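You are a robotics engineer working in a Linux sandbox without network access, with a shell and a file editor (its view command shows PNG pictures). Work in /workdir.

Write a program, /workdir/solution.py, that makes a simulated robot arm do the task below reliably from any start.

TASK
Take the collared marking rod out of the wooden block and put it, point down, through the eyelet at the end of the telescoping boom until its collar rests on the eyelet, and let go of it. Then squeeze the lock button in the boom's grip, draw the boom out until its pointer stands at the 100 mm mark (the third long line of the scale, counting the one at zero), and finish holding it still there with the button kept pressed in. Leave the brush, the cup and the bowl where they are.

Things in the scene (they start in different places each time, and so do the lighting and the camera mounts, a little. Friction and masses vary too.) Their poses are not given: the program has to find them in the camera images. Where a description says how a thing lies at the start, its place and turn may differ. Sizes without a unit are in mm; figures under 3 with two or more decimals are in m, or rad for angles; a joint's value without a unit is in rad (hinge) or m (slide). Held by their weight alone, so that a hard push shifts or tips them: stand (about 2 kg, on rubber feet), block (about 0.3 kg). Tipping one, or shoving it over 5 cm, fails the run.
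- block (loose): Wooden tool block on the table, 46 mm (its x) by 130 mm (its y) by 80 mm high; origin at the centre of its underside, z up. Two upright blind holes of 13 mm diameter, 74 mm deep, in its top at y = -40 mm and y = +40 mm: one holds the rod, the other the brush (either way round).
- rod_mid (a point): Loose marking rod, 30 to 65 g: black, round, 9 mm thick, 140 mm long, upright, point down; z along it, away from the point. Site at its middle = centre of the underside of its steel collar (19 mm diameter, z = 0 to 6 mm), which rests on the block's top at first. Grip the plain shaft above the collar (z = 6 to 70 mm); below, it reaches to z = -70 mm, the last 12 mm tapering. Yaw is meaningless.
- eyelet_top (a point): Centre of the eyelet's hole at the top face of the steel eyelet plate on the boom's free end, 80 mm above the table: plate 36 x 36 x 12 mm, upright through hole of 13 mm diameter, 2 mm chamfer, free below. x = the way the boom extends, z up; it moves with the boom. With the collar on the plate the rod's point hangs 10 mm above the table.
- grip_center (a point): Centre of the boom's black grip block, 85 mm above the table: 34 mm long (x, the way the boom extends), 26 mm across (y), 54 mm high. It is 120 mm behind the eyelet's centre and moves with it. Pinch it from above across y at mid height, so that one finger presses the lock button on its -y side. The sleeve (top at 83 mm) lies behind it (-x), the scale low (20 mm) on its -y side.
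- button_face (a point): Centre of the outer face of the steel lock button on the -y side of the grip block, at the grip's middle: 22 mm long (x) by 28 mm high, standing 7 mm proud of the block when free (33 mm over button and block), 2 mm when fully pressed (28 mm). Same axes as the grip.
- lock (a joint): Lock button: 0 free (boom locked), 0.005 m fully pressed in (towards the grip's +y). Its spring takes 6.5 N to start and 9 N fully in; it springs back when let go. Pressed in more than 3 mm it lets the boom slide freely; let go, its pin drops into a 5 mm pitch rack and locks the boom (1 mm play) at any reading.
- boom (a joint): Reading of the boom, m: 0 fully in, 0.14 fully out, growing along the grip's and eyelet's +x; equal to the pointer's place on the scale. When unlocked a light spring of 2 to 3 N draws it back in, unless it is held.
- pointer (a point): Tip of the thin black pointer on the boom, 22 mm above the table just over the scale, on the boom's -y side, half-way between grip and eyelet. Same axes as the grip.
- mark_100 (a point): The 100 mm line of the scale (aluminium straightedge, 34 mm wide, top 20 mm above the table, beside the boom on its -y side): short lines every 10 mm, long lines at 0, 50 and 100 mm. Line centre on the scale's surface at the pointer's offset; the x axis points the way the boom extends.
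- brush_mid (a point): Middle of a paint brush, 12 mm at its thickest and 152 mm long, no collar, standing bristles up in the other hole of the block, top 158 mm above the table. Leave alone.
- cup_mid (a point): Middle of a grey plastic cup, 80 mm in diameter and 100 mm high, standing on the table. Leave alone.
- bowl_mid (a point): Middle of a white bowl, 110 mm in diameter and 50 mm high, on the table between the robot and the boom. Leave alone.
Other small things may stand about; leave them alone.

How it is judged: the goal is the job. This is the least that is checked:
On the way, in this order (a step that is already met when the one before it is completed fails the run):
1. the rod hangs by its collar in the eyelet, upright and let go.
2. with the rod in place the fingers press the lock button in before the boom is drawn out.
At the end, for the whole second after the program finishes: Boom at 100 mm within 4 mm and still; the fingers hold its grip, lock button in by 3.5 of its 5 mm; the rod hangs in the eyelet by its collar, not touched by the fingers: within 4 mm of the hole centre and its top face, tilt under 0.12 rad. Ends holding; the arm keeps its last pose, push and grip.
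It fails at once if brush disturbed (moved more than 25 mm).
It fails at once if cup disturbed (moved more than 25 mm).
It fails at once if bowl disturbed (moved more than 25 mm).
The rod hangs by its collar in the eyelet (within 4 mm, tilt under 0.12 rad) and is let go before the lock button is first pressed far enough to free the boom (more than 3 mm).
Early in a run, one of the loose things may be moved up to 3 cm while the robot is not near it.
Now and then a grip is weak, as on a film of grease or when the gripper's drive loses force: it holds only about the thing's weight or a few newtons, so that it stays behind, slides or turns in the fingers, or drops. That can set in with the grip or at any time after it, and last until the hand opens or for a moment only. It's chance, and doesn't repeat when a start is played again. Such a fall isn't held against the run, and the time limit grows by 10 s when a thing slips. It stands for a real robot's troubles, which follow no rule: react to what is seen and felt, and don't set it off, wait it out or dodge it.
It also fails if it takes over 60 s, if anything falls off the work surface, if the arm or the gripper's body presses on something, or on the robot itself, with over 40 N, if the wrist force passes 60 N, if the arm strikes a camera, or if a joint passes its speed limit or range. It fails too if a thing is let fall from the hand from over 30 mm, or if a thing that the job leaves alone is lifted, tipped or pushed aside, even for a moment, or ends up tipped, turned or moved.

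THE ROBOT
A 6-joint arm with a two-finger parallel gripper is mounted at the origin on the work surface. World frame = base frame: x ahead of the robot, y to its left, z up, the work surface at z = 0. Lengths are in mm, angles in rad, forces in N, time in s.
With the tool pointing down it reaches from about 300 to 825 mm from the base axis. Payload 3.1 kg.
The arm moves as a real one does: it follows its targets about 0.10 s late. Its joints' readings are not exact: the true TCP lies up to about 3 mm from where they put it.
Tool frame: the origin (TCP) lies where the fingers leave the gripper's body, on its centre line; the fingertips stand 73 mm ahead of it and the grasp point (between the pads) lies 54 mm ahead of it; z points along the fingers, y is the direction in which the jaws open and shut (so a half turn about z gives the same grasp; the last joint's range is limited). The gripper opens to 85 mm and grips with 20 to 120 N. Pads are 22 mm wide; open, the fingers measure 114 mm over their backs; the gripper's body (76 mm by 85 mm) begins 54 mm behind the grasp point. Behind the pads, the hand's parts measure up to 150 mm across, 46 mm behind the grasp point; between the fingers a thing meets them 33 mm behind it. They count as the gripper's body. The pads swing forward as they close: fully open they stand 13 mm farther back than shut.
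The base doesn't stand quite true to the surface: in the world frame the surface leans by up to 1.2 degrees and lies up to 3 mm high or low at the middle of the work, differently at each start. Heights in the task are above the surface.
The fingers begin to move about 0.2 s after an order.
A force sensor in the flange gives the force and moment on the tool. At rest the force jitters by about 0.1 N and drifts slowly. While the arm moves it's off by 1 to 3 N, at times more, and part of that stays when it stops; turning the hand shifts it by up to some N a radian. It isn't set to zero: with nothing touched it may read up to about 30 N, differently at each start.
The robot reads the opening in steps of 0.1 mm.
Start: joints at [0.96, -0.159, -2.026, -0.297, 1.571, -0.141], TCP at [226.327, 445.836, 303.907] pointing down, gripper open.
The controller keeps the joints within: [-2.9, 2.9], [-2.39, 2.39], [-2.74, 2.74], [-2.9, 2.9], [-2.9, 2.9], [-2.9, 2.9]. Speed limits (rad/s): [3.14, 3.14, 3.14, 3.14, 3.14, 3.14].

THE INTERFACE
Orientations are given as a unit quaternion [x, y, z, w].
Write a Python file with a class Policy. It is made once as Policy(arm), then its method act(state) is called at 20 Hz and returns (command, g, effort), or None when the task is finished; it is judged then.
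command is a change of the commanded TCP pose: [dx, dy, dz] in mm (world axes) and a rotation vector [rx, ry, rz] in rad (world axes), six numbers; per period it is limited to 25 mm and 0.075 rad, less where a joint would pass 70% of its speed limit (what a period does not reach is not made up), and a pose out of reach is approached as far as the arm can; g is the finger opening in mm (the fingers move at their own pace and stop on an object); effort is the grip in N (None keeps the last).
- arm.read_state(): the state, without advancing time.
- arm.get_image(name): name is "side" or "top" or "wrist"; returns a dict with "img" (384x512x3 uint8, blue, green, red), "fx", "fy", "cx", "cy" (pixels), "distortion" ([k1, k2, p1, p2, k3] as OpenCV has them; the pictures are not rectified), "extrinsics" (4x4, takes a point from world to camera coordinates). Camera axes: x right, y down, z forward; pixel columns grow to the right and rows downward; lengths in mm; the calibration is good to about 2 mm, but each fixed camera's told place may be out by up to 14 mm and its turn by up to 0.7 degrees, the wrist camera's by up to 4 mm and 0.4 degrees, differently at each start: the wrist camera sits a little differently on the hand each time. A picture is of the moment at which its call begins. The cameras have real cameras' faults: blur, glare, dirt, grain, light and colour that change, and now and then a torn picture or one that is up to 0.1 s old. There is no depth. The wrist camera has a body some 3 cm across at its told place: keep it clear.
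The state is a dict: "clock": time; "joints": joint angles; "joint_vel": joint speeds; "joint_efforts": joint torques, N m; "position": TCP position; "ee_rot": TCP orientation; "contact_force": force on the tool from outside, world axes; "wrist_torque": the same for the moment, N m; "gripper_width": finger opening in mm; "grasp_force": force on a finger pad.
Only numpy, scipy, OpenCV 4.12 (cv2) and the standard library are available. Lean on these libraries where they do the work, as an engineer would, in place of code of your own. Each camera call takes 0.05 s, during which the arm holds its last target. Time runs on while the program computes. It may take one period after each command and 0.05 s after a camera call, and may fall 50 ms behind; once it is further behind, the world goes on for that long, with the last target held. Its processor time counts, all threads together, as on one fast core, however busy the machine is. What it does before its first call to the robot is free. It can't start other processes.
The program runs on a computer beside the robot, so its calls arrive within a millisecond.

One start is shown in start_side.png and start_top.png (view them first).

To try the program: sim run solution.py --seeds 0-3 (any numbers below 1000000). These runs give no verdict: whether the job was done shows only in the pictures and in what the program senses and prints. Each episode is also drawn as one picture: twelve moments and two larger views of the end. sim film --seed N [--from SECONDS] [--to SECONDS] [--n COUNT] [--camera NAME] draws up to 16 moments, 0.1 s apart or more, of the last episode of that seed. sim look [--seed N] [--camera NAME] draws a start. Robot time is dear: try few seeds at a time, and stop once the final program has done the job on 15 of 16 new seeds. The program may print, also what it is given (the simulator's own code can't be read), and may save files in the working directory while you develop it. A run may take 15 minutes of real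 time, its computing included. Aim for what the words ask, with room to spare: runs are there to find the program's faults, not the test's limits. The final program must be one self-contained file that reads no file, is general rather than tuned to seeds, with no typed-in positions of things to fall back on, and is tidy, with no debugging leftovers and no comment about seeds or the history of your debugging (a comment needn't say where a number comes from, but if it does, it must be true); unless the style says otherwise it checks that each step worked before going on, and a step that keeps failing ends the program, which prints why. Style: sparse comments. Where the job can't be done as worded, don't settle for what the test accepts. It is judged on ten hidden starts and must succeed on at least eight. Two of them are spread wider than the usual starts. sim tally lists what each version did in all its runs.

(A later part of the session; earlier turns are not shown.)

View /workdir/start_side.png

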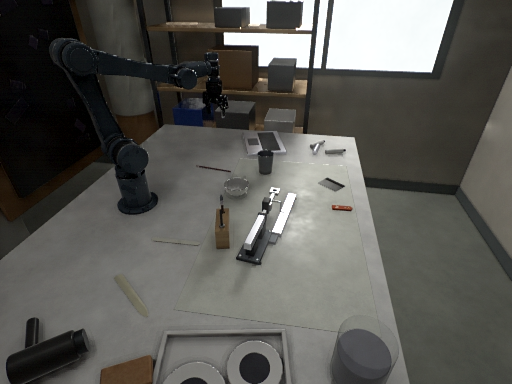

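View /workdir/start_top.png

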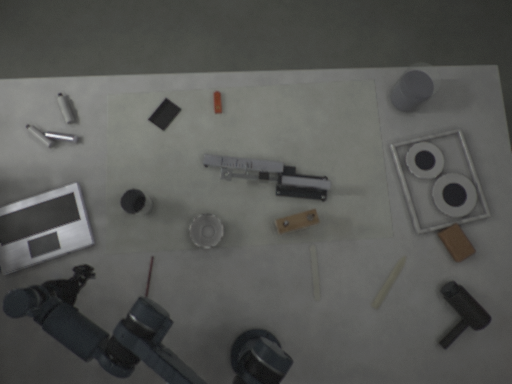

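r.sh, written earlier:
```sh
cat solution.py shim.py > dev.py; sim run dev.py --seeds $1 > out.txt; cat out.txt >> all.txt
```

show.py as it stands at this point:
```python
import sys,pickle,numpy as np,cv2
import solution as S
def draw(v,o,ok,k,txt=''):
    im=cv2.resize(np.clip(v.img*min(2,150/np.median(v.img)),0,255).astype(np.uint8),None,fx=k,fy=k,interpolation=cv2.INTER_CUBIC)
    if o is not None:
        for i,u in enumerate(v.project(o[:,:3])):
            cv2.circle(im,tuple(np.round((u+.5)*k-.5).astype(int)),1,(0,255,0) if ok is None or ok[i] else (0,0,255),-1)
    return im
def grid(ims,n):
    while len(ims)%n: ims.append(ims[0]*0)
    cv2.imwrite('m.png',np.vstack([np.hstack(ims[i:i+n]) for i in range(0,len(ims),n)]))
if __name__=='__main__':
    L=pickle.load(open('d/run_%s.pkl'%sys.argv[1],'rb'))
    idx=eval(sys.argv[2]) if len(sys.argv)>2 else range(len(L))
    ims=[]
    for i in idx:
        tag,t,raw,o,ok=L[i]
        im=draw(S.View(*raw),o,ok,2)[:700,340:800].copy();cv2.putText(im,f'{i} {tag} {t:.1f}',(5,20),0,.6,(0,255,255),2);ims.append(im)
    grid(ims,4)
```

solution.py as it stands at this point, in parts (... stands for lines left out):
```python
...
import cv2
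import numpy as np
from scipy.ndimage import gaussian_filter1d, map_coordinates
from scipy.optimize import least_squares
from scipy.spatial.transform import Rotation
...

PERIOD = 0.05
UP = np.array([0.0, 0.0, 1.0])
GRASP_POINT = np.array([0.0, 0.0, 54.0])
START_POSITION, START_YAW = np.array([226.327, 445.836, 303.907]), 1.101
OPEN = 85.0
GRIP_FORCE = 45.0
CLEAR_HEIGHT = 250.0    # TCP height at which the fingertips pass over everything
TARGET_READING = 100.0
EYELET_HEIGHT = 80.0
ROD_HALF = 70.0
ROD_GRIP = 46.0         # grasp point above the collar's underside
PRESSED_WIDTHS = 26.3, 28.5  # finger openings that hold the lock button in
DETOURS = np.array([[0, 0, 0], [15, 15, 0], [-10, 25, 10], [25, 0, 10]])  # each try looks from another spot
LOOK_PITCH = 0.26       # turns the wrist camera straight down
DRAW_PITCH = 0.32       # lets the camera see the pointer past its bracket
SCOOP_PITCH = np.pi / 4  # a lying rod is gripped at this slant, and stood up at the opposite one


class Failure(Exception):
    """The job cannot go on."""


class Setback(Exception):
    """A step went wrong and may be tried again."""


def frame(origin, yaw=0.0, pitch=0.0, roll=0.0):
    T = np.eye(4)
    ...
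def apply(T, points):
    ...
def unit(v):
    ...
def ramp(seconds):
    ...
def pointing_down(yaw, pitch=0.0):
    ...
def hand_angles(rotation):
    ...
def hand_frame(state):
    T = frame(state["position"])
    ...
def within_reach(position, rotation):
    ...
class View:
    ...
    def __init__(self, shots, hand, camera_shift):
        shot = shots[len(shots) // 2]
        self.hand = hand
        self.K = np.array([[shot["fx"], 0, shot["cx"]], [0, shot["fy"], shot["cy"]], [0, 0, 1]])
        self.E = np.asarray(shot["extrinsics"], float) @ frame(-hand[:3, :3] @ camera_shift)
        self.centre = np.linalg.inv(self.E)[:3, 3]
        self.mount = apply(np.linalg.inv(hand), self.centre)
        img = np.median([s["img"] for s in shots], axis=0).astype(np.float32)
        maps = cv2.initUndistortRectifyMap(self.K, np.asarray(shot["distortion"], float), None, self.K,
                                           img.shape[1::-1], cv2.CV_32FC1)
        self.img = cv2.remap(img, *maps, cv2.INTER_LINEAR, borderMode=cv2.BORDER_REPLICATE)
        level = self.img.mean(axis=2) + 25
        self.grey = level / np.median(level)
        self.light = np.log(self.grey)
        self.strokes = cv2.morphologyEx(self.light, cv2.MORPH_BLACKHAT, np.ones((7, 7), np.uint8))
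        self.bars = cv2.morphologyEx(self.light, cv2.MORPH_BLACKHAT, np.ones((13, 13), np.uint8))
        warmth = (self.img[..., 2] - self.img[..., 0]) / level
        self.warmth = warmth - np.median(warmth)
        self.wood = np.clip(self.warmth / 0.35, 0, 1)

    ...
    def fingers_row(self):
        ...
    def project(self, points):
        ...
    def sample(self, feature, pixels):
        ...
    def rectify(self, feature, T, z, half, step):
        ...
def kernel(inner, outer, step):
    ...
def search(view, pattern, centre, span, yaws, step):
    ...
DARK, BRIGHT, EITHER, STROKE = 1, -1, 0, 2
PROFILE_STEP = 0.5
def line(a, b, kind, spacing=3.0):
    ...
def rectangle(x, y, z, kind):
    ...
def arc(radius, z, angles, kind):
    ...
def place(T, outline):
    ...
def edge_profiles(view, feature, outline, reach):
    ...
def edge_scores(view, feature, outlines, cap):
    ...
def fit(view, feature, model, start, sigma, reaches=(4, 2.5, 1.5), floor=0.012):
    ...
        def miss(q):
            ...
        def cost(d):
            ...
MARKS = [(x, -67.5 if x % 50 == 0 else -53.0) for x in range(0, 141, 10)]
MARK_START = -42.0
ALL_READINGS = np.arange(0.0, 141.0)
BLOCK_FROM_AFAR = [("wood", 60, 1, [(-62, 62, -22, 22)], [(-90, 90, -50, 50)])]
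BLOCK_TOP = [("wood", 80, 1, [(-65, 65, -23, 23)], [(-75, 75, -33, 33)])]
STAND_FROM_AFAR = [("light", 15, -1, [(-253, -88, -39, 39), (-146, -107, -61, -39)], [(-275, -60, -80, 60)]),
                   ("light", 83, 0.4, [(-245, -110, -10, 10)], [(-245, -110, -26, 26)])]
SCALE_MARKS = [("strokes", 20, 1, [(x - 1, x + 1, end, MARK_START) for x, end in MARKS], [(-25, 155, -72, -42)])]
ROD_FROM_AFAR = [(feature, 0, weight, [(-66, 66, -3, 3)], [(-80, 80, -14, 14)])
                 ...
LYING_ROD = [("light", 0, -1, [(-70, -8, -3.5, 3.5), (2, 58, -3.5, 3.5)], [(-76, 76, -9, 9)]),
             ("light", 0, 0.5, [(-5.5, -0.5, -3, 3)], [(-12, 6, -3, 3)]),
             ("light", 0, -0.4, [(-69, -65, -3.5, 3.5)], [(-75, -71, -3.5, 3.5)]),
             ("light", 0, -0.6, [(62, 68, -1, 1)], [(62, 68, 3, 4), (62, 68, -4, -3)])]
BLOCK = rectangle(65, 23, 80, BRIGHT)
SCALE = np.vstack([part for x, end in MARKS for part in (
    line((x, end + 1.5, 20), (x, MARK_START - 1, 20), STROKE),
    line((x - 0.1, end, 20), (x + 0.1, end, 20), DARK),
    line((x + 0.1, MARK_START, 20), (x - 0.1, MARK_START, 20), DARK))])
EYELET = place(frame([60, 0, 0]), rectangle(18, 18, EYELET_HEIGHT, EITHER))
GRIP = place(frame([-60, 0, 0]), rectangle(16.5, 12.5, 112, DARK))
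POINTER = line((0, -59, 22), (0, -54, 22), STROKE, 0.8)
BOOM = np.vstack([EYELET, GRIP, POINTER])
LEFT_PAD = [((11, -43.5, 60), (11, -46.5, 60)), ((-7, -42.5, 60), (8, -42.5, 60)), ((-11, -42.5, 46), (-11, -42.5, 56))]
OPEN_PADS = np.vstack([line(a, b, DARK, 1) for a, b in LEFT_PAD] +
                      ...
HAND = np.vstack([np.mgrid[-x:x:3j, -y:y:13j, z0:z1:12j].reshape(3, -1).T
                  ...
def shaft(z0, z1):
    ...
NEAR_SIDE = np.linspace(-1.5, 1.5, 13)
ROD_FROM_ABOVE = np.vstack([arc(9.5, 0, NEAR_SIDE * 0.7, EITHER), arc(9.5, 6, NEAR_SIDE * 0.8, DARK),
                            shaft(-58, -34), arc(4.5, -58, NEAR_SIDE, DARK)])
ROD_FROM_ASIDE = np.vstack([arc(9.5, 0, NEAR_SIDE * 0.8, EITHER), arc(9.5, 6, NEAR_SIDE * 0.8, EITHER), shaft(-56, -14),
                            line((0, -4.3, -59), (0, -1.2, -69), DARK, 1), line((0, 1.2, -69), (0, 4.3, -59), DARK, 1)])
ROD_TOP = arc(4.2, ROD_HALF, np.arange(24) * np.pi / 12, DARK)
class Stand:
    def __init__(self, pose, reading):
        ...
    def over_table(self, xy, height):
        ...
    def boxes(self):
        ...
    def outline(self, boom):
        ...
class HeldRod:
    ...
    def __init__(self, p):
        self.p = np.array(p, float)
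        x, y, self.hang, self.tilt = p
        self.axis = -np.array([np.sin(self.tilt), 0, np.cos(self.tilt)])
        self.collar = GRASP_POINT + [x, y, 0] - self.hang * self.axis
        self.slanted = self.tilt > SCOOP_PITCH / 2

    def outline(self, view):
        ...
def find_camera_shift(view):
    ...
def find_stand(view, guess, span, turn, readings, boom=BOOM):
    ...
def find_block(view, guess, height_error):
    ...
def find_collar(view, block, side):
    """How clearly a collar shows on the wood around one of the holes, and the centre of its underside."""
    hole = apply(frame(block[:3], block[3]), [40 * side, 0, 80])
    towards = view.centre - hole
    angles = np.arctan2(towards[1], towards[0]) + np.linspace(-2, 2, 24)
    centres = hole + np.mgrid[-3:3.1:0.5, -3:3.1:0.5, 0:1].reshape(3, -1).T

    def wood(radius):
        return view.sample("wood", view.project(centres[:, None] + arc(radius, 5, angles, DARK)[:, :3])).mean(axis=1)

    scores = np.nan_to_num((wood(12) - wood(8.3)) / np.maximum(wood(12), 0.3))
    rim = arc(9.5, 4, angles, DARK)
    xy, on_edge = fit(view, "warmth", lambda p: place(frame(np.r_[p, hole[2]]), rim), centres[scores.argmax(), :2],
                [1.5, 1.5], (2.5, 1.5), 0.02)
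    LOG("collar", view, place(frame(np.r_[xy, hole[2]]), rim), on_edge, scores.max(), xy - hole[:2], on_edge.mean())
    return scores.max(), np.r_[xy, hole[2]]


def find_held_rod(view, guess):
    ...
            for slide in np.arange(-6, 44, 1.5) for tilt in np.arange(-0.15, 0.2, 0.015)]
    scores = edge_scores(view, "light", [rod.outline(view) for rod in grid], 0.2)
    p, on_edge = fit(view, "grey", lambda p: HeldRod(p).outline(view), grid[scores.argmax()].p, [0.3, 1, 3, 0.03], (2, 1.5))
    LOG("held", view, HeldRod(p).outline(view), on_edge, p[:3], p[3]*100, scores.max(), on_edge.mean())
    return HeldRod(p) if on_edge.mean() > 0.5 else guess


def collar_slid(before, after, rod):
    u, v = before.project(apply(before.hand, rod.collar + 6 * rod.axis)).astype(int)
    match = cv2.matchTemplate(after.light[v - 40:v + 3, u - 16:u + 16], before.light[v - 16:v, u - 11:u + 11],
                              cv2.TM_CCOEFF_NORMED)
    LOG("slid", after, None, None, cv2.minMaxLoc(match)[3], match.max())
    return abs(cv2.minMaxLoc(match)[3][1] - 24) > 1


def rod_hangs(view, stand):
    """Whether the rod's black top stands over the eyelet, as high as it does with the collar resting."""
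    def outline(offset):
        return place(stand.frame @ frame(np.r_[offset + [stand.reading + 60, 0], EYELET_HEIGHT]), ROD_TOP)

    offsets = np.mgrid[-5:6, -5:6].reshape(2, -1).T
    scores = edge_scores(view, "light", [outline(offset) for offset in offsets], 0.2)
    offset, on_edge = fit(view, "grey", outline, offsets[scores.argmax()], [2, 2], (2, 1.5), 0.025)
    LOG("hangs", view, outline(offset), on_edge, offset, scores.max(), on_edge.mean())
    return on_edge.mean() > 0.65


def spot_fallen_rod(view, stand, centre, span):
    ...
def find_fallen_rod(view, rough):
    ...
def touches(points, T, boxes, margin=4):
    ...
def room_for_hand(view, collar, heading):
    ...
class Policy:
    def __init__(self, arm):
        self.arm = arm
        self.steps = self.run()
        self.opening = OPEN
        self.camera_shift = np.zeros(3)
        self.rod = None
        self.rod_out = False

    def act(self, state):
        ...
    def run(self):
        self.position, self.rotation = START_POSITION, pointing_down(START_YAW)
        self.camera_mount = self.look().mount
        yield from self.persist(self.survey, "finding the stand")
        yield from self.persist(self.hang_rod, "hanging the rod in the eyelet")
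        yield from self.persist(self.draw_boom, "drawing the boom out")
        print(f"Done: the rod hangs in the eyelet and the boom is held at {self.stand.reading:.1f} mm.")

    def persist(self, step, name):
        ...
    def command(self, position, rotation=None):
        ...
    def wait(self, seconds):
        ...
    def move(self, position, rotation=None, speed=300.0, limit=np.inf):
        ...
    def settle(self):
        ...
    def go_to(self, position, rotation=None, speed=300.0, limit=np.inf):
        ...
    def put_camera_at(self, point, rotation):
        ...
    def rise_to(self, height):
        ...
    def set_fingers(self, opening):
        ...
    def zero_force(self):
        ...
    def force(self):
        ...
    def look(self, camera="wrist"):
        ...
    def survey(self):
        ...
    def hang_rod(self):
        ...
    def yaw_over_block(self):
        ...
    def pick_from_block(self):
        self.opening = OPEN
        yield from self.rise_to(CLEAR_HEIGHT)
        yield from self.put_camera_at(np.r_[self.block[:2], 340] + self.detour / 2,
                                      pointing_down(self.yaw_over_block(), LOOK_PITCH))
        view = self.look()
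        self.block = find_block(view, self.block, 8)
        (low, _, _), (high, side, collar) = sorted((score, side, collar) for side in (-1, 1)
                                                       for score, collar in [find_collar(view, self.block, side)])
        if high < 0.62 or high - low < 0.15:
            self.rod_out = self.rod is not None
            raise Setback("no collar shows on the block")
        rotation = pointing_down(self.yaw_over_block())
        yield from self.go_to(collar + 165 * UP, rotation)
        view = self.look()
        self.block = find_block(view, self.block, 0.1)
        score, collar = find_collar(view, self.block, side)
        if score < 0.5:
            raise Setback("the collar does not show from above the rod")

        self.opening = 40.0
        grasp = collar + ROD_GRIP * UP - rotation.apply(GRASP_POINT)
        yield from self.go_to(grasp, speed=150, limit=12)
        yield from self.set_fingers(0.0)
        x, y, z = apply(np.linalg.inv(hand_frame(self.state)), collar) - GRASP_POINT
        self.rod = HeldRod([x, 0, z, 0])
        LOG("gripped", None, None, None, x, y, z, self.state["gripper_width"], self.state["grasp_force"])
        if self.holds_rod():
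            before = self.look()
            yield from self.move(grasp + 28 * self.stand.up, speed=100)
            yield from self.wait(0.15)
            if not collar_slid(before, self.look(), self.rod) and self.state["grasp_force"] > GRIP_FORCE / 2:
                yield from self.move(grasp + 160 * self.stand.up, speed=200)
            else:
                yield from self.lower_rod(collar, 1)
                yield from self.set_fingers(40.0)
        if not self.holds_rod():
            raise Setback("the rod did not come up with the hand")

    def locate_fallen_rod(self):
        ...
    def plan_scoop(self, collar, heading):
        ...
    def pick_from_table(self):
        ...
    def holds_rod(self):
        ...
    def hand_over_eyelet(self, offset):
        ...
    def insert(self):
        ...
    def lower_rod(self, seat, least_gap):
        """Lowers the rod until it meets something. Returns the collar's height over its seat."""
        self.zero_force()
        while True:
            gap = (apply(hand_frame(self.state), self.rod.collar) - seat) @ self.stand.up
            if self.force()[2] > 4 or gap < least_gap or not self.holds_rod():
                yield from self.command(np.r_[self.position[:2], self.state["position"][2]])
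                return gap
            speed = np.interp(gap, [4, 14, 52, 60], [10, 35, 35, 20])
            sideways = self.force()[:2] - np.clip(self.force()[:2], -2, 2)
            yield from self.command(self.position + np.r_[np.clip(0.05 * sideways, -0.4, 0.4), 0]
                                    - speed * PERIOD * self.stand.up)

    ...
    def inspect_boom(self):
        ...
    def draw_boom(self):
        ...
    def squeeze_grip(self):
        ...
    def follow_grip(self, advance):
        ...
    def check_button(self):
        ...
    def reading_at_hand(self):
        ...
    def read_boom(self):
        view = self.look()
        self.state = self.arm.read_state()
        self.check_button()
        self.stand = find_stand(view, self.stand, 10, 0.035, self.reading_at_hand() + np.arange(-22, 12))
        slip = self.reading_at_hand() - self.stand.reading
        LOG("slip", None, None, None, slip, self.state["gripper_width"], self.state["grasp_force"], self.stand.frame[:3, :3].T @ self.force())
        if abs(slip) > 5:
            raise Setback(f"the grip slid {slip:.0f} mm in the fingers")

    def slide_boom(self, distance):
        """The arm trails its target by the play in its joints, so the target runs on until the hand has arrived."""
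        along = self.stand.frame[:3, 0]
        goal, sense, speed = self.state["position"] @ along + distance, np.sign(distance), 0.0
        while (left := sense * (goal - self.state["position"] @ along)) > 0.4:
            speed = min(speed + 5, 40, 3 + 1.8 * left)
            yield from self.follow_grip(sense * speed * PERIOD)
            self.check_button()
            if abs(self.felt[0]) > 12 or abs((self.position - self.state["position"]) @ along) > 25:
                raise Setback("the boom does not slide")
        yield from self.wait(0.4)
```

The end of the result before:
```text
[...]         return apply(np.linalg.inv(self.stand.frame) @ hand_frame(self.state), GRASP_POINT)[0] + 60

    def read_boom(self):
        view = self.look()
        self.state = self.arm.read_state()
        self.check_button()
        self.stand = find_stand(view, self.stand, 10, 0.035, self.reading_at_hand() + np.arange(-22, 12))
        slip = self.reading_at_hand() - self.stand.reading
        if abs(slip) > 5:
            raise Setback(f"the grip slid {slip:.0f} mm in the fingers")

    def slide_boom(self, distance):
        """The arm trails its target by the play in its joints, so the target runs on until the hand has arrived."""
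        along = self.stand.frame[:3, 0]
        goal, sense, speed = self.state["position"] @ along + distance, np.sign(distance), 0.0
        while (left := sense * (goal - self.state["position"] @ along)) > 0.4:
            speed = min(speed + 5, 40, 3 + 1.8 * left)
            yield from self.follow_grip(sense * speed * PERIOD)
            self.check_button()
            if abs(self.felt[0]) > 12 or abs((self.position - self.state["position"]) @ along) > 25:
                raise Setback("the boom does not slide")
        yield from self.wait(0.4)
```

```bash
cd /workdir; python3 - <<'E'
s=open('solution.py').read()
def rep(a,b):
    global s
    assert s.count(a)==1,a
    s=s.replace(a,b)
rep("if self.force()[2] > 4 or gap < least_gap","if self.force()[2] > (4 if gap < 10 else 7) or gap < least_gap")
rep("if abs(slip) > 5:","if abs(slip) > 6:")
rep("def collar_slid(before, after, rod):\n",'def collar_slide(before, after, rod):\n    """How many pixels the collar has moved in the hand between two views."""\n')
rep("[3][1] - 24) > 1\n","[3][1] - 24)\n")
rep('''            if not collar_slid(before, self.look(), self.rod) and self.state["grasp_force"] > GRIP_FORCE / 2:
''','''            slide = collar_slide(before, self.look(), self.rod)
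            if slide <= 1 + 2 * self.attempt and self.state["grasp_force"] > GRIP_FORCE / 2:
''')
rep('''        (low, _, _), (high, side, collar) = sorted((score, side, collar) for side in (-1, 1)
                                                       for score, collar in [find_collar(view, self.block, side)])
        if high < 0.62 or high - low < 0.15:
''','''        collars = {side: find_collar(view, self.block, side) for side in (-1, 1)}
        side = max(collars, key=lambda side: collars[side][0])
        score, collar = collars[side]
        if score < max(0.62, collars[-side][0] + 0.15):
''')
rep('''        x, y, z = apply(np.linalg.inv(hand_frame(self.state)), collar)''','''        x, _, z = apply(np.linalg.inv(hand_frame(self.state)), collar)''')
rep("None, x, y, z, self.state","None, x, z, self.state")
rep('''    xy, on_edge = fit(view, "warmth", lambda p: place(frame(np.r_[p, hole[2]]), rim), centres''','''    xy, _ = fit(view, "warmth", lambda p: place(frame(np.r_[p, hole[2]]), rim), centres''')
rep("rim), on_edge, scores.max(), xy - hole[:2], on_edge.mean())","rim), _, scores.max(), xy - hole[:2], _.mean())")
rep('''    offset, on_edge = fit(view, "grey", outline, offsets''','''    _, on_edge = fit(view, "grey", outline, offsets''')
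rep('LOG("hangs", view, outline(offset), on_edge, offset,','LOG("hangs", view, outline(_), on_edge, _,')
rep("        self.img = cv2.remap","        img = cv2.remap")
rep("        level = self.img.mean","        LOG('', None, None, None) if 0 else setattr(self, 'img', img)\n        level = img.mean")
rep("(self.img[..., 2] - self.img[..., 0])","(img[..., 2] - img[..., 0])")
rep("x, y, self.hang, self.tilt = p","x, y, hang, self.tilt = p");rep("self.hang * self.axis","hang * self.axis")
rep("        self.position, self.rotation = START_POSITION, pointing_down(START_YAW)\n","")
rep("        self.opening = OPEN\n        self.camera_shift","        self.position, self.rotation = START_POSITION, pointing_down(START_YAW)\n        self.opening = OPEN\n        self.camera_shift")
a=s.index("CLEAR_HEIGHT = ");b=s.index("\n\nclass Failure")
s=s[:a]+'''TARGET_READING = 100.0
EYELET_HEIGHT = 80.0
ROD_HALF = 70.0
ROD_GRIP = 46.0                 # grasp point above the collar's underside
CLEAR_HEIGHT = 250.0            # TCP height at which the fingertips pass over everything
PRESSED_WIDTHS = 26.3, 28.5     # finger openings that hold the lock button in
LOOK_PITCH = 0.26               # turns the wrist camera straight down
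DRAW_PITCH = 0.32               # lets the camera see the pointer past its bracket
SCOOP_PITCH = np.pi / 4         # a lying rod is gripped at this slant, and stood up at the opposite one
DETOURS = np.array([[0, 0, 0], [15, 15, 0], [-10, 25, 10], [25, 0, 10]])    # each try looks from another spot
'''+s[b:]
rep('''"""The arm trails its target by the play in its joints, so the target runs on until the hand has arrived."""''','''"""Under load the arm trails its target by some mm, so the target runs on until the hand has arrived."""''')
open('work.py','w').write(s)
E
grep -v 'LOG(' work.py > solution.py; sed -i 's/import solution as S/import work as S/' show.py; sed -i 's/cat solution.py shim.py/cat work.py shim.py/' r.sh; sed -n '/^def find_camera_shift/,/    def settle/p' solution.py; python3 -m pyflakes solution.py; awk 'length>124' solution.py; wc -l solution.py
```

```bash
cd /workdir; sim run solution.py --seeds 100-107 | grep -v drawn
```

```text
def find_camera_shift(view):
    """How far the wrist camera sits from its told place, from the open pads."""
    shift, on_edge = fit(view, "grey", lambda d: place(view.hand @ frame(-d), OPEN_PADS), np.zeros(3), [3, 3, 3],
                         (14, 8, 4, 2, 1.5), 0.03)
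    if on_edge.mean() < 0.7 or np.abs(shift).max() > 6:
        raise Setback("the finger pads were not made out")
    return shift


def find_stand(view, guess, span, turn, readings, boom=BOOM):
    _, pose = search(view, SCALE_MARKS, guess.pose[:3], span, guess.yaw + np.arange(-turn, turn + 0.01, 0.035), 1)
    lean = guess.pose[4:]
    pose, _ = fit(view, "grey", lambda p: place(frame(p[:3], p[3], *lean), SCALE), pose, [5, 5, 8, 0.05])
    pose = np.r_[pose, lean]
    scores = edge_scores(view, "light", [Stand(pose, r).outline(boom)[len(SCALE):] for r in readings], 0.08)
    p, on_edge = fit(view, "grey", lambda p: Stand(p[:6], p[6]).outline(boom), np.r_[pose, readings[scores.argmax()]],
                     [5, 5, 8, 0.05, 0.005, 0.005, 3], (3, 2, 1.5))
    if on_edge[:len(SCALE)].mean() < 0.3 or on_edge[len(SCALE):].mean() < 0.25:
        raise Setback("the scale and the boom were not made out")
    return Stand(p[:6], p[6])


def find_block(view, guess, height_error):
    _, pose = search(view, BLOCK_TOP, guess[:3], 70, guess[3] + np.arange(-0.35, 0.36, 0.05), 2)
    pose, on_edge = fit(view, "warmth", lambda p: place(frame(p[:3], p[3]), BLOCK), pose, [5, 5, height_error, 0.05], (5, 3, 2), 0.02)
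    if on_edge.mean() < 0.55:
        raise Setback("the block was not made out")
    return pose


def find_collar(view, block, side):
    """How clearly a collar shows on the wood around one of the holes, and the centre of its underside."""
    hole = apply(frame(block[:3], block[3]), [40 * side, 0, 80])
    towards = view.centre - hole
    angles = np.arctan2(towards[1], towards[0]) + np.linspace(-2, 2, 24)
    centres = hole + np.mgrid[-3:3.1:0.5, -3:3.1:0.5, 0:1].reshape(3, -1).T

    def wood(radius):
        return view.sample("wood", view.project(centres[:, None] + arc(radius, 5, angles, DARK)[:, :3])).mean(axis=1)

    scores = np.nan_to_num((wood(12) - wood(8.3)) / np.maximum(wood(12), 0.3))
    rim = arc(9.5, 4, angles, DARK)
    xy, _ = fit(view, "warmth", lambda p: place(frame(np.r_[p, hole[2]]), rim), centres[scores.argmax(), :2],
                [1.5, 1.5], (2.5, 1.5), 0.02)
    return scores.max(), np.r_[xy, hole[2]]


def find_held_rod(view, guess):
    """The rod as it now sits in the fingers, or the guess if it does not show clearly."""
    grid = [HeldRod(guess.p + [0, 0, slide, tilt])
            for slide in np.arange(-6, 44, 1.5) for tilt in np.arange(-0.15, 0.2, 0.015)]
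    scores = edge_scores(view, "light", [rod.outline(view) for rod in grid], 0.2)
    p, on_edge = fit(view, "grey", lambda p: HeldRod(p).outline(view), grid[scores.argmax()].p, [0.3, 1, 3, 0.03], (2, 1.5))
    return HeldRod(p) if on_edge.mean() > 0.5 else guess


def collar_slide(before, after, rod):
    """How many pixels the collar has moved in the hand between two views."""
    u, v = before.project(apply(before.hand, rod.collar + 6 * rod.axis)).astype(int)
    match = cv2.matchTemplate(after.light[v - 40:v + 3, u - 16:u + 16], before.light[v - 16:v, u - 11:u + 11],
                              cv2.TM_CCOEFF_NORMED)
    return abs(cv2.minMaxLoc(match)[3][1] - 24)


def rod_hangs(view, stand):
    """Whether the rod's black top stands over the eyelet, as high as it does with the collar resting."""
    def outline(offset):
        return place(stand.frame @ frame(np.r_[offset + [stand.reading + 60, 0], EYELET_HEIGHT]), ROD_TOP)

    offsets = np.mgrid[-5:6, -5:6].reshape(2, -1).T
    scores = edge_scores(view, "light", [outline(offset) for offset in offsets], 0.2)
    _, on_edge = fit(view, "grey", outline, offsets[scores.argmax()], [2, 2], (2, 1.5), 0.025)
    return on_edge.mean() > 0.65


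def spot_fallen_rod(view, stand, centre, span):
    """Rough [x, y, z, yaw] of a thin dark bar on the table beside the stand, or None."""
    view.bars[view.fingers_row:] = 0
    for x, y, z in (((-260, 165), (-76, -36), (0, 20)), ((-260, stand.reading + 40), (-40, 10), (0, 112))):
        corners = view.project(apply(stand.frame, np.reshape(np.meshgrid(x, y, z), (3, -1)).T))
        cv2.fillConvexPoly(view.bars, cv2.convexHull(corners.astype(np.int32)), 0)
    score, pose = search(view, ROD_FROM_AFAR, stand.over_table(centre[:2], 8), span, np.radians(np.arange(0, 180, 3)), 2)
    return pose if score > 0.25 else None


def find_fallen_rod(view, rough):
    """The collar of a lying rod and the heading of its point."""
    turns = np.radians(np.arange(-4, 5))
    score, pose = search(view, LYING_ROD, rough[:3], 80, rough[3] + np.r_[turns, turns + np.pi], 0.5)
    if score < 0.6:
        raise Setback("what lies on the table does not look like the rod")
    return pose[:3], pose[3]


def touches(points, T, boxes, margin=4):
    """Whether any point lies in or under a box (x0, x1, y0, y1, top) of frame T."""
    x, y, z = apply(np.linalg.inv(T), points).T
    return any(((x0 - margin < x) & (x < x1 + margin) & (y0 - margin < y) & (y < y1 + margin) & (z < top + margin)).any()
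               for x0, x1, y0, y1, top in boxes)


def room_for_hand(view, collar, heading):
    """Whether the table shows no sharp outlines where the slanted hand will be, behind the rod's blunt end."""
    back, side = np.mgrid[85:190:1.0, -50:51:1.0]
    points = np.stack([-back, side, back - 75], axis=-1)
    pixels = view.project(apply(frame(collar, heading), points))
    patch = np.where(pixels[..., 1] < view.fingers_row, view.sample("light", pixels), np.nan)
    slope = np.nan_to_num(np.hypot(*np.gradient(cv2.GaussianBlur(patch, (0, 0), 1))))
    return (slope > 0.08).sum() < 250


# ---------------------------------------------------------------- the job

class Policy:
    def __init__(self, arm):
        self.arm = arm
        self.steps = self.run()
        self.position, self.rotation = START_POSITION, pointing_down(START_YAW)
        self.opening = OPEN
        self.camera_shift = np.zeros(3)
        self.rod = None
        self.rod_out = False

    def act(self, state):
        self.state = state
        try:
            return next(self.steps, None)
        except Failure as failure:
            print("Gave up:", failure)
            return None

    def run(self):
        self.camera_mount = self.look().mount
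        yield from self.persist(self.survey, "finding the stand")
        yield from self.persist(self.hang_rod, "hanging the rod in the eyelet")
        yield from self.persist(self.draw_boom, "drawing the boom out")
        print(f"Done: the rod hangs in the eyelet and the boom is held at {self.stand.reading:.1f} mm.")

    def persist(self, step, name):
        for self.attempt, self.detour in enumerate(DETOURS):
            try:
                return (yield from step())
            except Setback as setback:
                reason = str(setback)
                print(f"{self.state['clock']:.1f} s, {name}: {reason}")
        raise Failure(f"{name} failed {len(DETOURS)} times; last, {reason}")

    # Motion

    def command(self, position, rotation=None):
        rotation = self.rotation if rotation is None else rotation
        change = np.r_[position - self.position, (rotation * self.rotation.inv()).as_rotvec()]
        self.position, self.rotation = position, rotation
        yield change, self.opening, GRIP_FORCE

    def wait(self, seconds):
        for _ in range(round(seconds / PERIOD)):
            yield from self.command(self.position)

    def move(self, position, rotation=None, speed=300.0, limit=np.inf):
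        """A smooth straight move, which backs off if the force changes by more than limit."""
        start, start_rotation, start_force = self.position, self.rotation, np.array(self.state["contact_force"])
        # Blending the angles keeps the last joint from turning the way round that its range forbids.
        angles = hand_angles(start_rotation)
        turn = np.zeros(3) if rotation is None else hand_angles(rotation) - angles
        distance = np.linalg.norm(position - start)
        for s in ramp(max(1.5 * distance / speed, np.sqrt(6 * distance / 900), 1.25 * np.linalg.norm(turn))):
            yield from self.command(start + s * (position - start),
                                    Rotation.from_euler("ZYX", angles + s * turn) * pointing_down(0))
            if np.linalg.norm(self.state["contact_force"] - start_force) > limit:
                yield from self.command(np.array(self.state["position"]))
                yield from self.move(start, start_rotation)
                raise Setback("the hand met something on its way")

    def settle(self):
    pose, on_edge = fit(view, "warmth", lambda p: place(frame(p[:3], p[3]), BLOCK), pose, [5, 5, height_error, 0.05], (5, 3, 2), 0.02)
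796 solution.py
```

```text
seed 100: ran (32.32 s, 1.88 s of it while the program computed)
  peaks (forces smoothed over 0.04 s; joint_speed as a share of its limit): {'wrist_N': 23.59, 'joint_speed': 0.28}
  printed:
    Done: the rod hangs in the eyelet and the boom is held at 99.9 mm.
seed 101: ran (31.21 s, 1.66 s of it while the program computed)
  peaks (forces smoothed over 0.04 s; joint_speed as a share of its limit): {'wrist_N': 22.13, 'joint_speed': 0.44}
  printed:
    Done: the rod hangs in the eyelet and the boom is held at 99.6 mm.
seed 102: ran (31.22 s, 1.27 s of it while the program computed)
  peaks (forces smoothed over 0.04 s; joint_speed as a share of its limit): {'wrist_N': 20.38, 'joint_speed': 0.27}
  printed:
    Done: the rod hangs in the eyelet and the boom is held at 100.3 mm.
seed 103: ran (31.1 s, 1.35 s of it while the program computed)
  peaks (forces smoothed over 0.04 s; joint_speed as a share of its limit): {'wrist_N': 20.13, 'joint_speed': 0.35}
  printed:
    Done: the rod hangs in the eyelet and the boom is held at 100.0 mm.
seed 104: ran (34.58 s, 1.73 s of it while the program computed)
  peaks (forces smoothed over 0.04 s; joint_speed as a share of its limit): {'wrist_N': 22.14, 'joint_speed': 0.25}
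  printed:
    23.8 s, hanging the rod in the eyelet: the rod is not in the eyelet
    Done: the rod hangs in the eyelet and the boom is held at 100.4 mm.
seed 105: ran (31.69 s, 1.44 s of it while the program computed)
  peaks (forces smoothed over 0.04 s; joint_speed as a share of its limit): {'wrist_N': 18.03, 'joint_speed': 0.36}
  printed:
    Done: the rod hangs in the eyelet and the boom is held at 100.1 mm.
seed 106: ran (36.45 s, 1.85 s of it while the program computed)
  peaks (forces smoothed over 0.04 s; joint_speed as a share of its limit): {'wrist_N': 25.21, 'joint_speed': 0.3}
  printed:
    9.5 s, hanging the rod in the eyelet: the collar does not show from above the rod
    Done: the rod hangs in the eyelet and the boom is held at 100.5 mm.
seed 107: ran (32.52 s, 1.52 s of it while the program computed)
  peaks (forces smoothed over 0.04 s; joint_speed as a share of its limit): {'wrist_N': 19.98, 'joint_speed': 0.47}
  printed:
    Done: the rod hangs in the eyelet and the boom is held at 100.0 mm.
8 run
```

```bash
cd /workdir; diff <(grep -v 'LOG(' work.py) solution.py && echo same; for s in 104 106; do bash r.sh $s; grep -v "  at" out.txt | cut -c1-130; done
```

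```text
same
seed 104: ran (31.4 s, 0.6 s of it while the program computed)
  peaks (forces smoothed over 0.04 s; joint_speed as a share of its limit): {'wrist_N': 21.27, 'joint_speed': 0.25}
  printed:
     4.40 shift [1.44 0.98 1.56] 0.89
     4.69 stand [596.98   2.5   -0.94] [81.75  0.02  0.17] 29.17 0.97 0.8 0.99
     7.24 block [ 420.44 -104.53   -1.52    1.52] 0.99
     7.24 collar 0.05 [-3.86 -1.93] 0.38
     7.24 collar 0.73 [0.55 0.52] 0.79
     9.04 block [ 420.21 -104.62   -1.58    1.52] 0.91
     9.04 collar 0.84 [ 0.36 -0.93] 0.71
    10.89 gripped 0.08 46.22 7.62 44.76
    11.79 slid [ 5 24] 0.97
    14.77 held [-0.06  0.04 43.49] 1.44 0.2 0.93
    14.82 stand [596.07   3.18   0.01] [81.39 -0.25  0.08] 30.65 0.89 0.62 0.86
    19.77 lowered 0.95 [-2.46 -0.95  8.14] 7.62 45.55
    23.04 stand [596.58   2.85  -0.08] [81.45 -0.16  0.18] 29.42 0.94 0.82 0.89
    23.04 hangs [ 0.3  -0.82] 0.16 0.67
    26.29 stand [596.95   2.71  -0.4 ] [81.34 -0.6   0.36] 25.98 0.9 0.59 0.87
    26.29 slip 0.33 27.25 44.39 [-2.07  7.51  9.86]
    29.39 stand [596.51   2.87  -0.84] [81.32 -0.66  0.23] 100.15 0.68 0.59 0.85
    29.39 slip 0.34 27.25 46.09 [-3.29 -3.52  5.44]
    30.04 stand [596.5    2.89  -0.91] [81.31 -0.69  0.22] 100.16 0.68 0.6 0.84
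    30.04 slip 0.34 27.25 46.09 [-3.33 -3.49  5.58]
    Done: the rod hangs in the eyelet and the boom is held at 100.2 mm.
    END 29.9 10_40
seed 104 drawn, picture: /workdir/pics/film_54_104.png
1 run
seed 106: ran (36.06 s, 0.86 s of it while the program computed)
  peaks (forces smoothed over 0.04 s; joint_speed as a share of its limit): {'wrist_N': 25.71, 'joint_speed': 0.3}
  printed:
     4.26 shift [-0.73 -0.55  1.73] 0.89
     4.64 stand [586.52 -95.57   0.8 ] [92.47 -0.38 -0.6 ] -0.18 0.93 0.66 0.74
     7.39 block [ 375.44 -217.82   -4.61    1.38] 1.0
     7.39 collar 0.15 [-1.23 -4.26] 0.42
     7.39 collar 0.92 [0.2 0.7] 1.0
     8.79 block [ 377.35 -206.28   -4.61    1.38] 0.78
     8.79 collar 0.06 [ 0.76 -1.93] 0.12
    8.6 s, hanging the rod in the eyelet: the collar does not show from above the rod
    10.59 block [ 375.38 -217.84   -4.82    1.38] 0.96
    10.59 collar 0.05 [-2.53 -0.61] 0.42
    10.59 collar 0.91 [-0.13  0.54] 1.0
    11.95 block [ 375.37 -216.82   -4.83    1.38] 0.84
    11.95 collar 0.88 [ 0.2  -2.07] 0.83
    14.05 gripped 0.17 46.13 7.62 44.7
    14.95 slid [ 5 24] 0.89
    17.94 held [ 0.08 -0.31 43.18] 1.85 0.18 0.91
    18.00 stand [586.04 -95.56   0.14] [92.29 -0.51 -1.04] 0.11 0.98 0.71 0.0
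    22.95 lowered 1.92 [-2.32  0.53  7.7 ] 7.62 45.24
    26.56 stand [587.17 -95.64   0.02] [92.53 -0.62 -1.08] 0.55 0.89 0.9 0.65
    26.56 hangs [-0.52 -0.94] 0.17 0.88
    30.01 stand [587.29 -95.52   0.92] [91.81 -0.74 -1.05] -0.02 0.47 0.49 0.8
    30.01 slip 0.3 27.25 43.42 [ 1.38  6.46 13.29]
    34.06 stand [586.78 -95.57   0.02] [92.26 -0.83 -1.1 ] 100.36 0.62 0.53 0.77
    34.06 slip 0.14 27.25 45.01 [-3.77  0.84  9.81]
    34.71 stand [586.79 -95.55  -0.03] [92.25 -0.86 -1.13] 100.36 0.63 0.52 0.76
    34.71 slip 0.18 27.25 45.01 [-3.67  0.81  9.72]
    Done: the rod hangs in the eyelet and the boom is held at 100.4 mm.
    END 34.6 5_9
seed 106 drawn, picture: /workdir/pics/film_55_106.png
1 run
```

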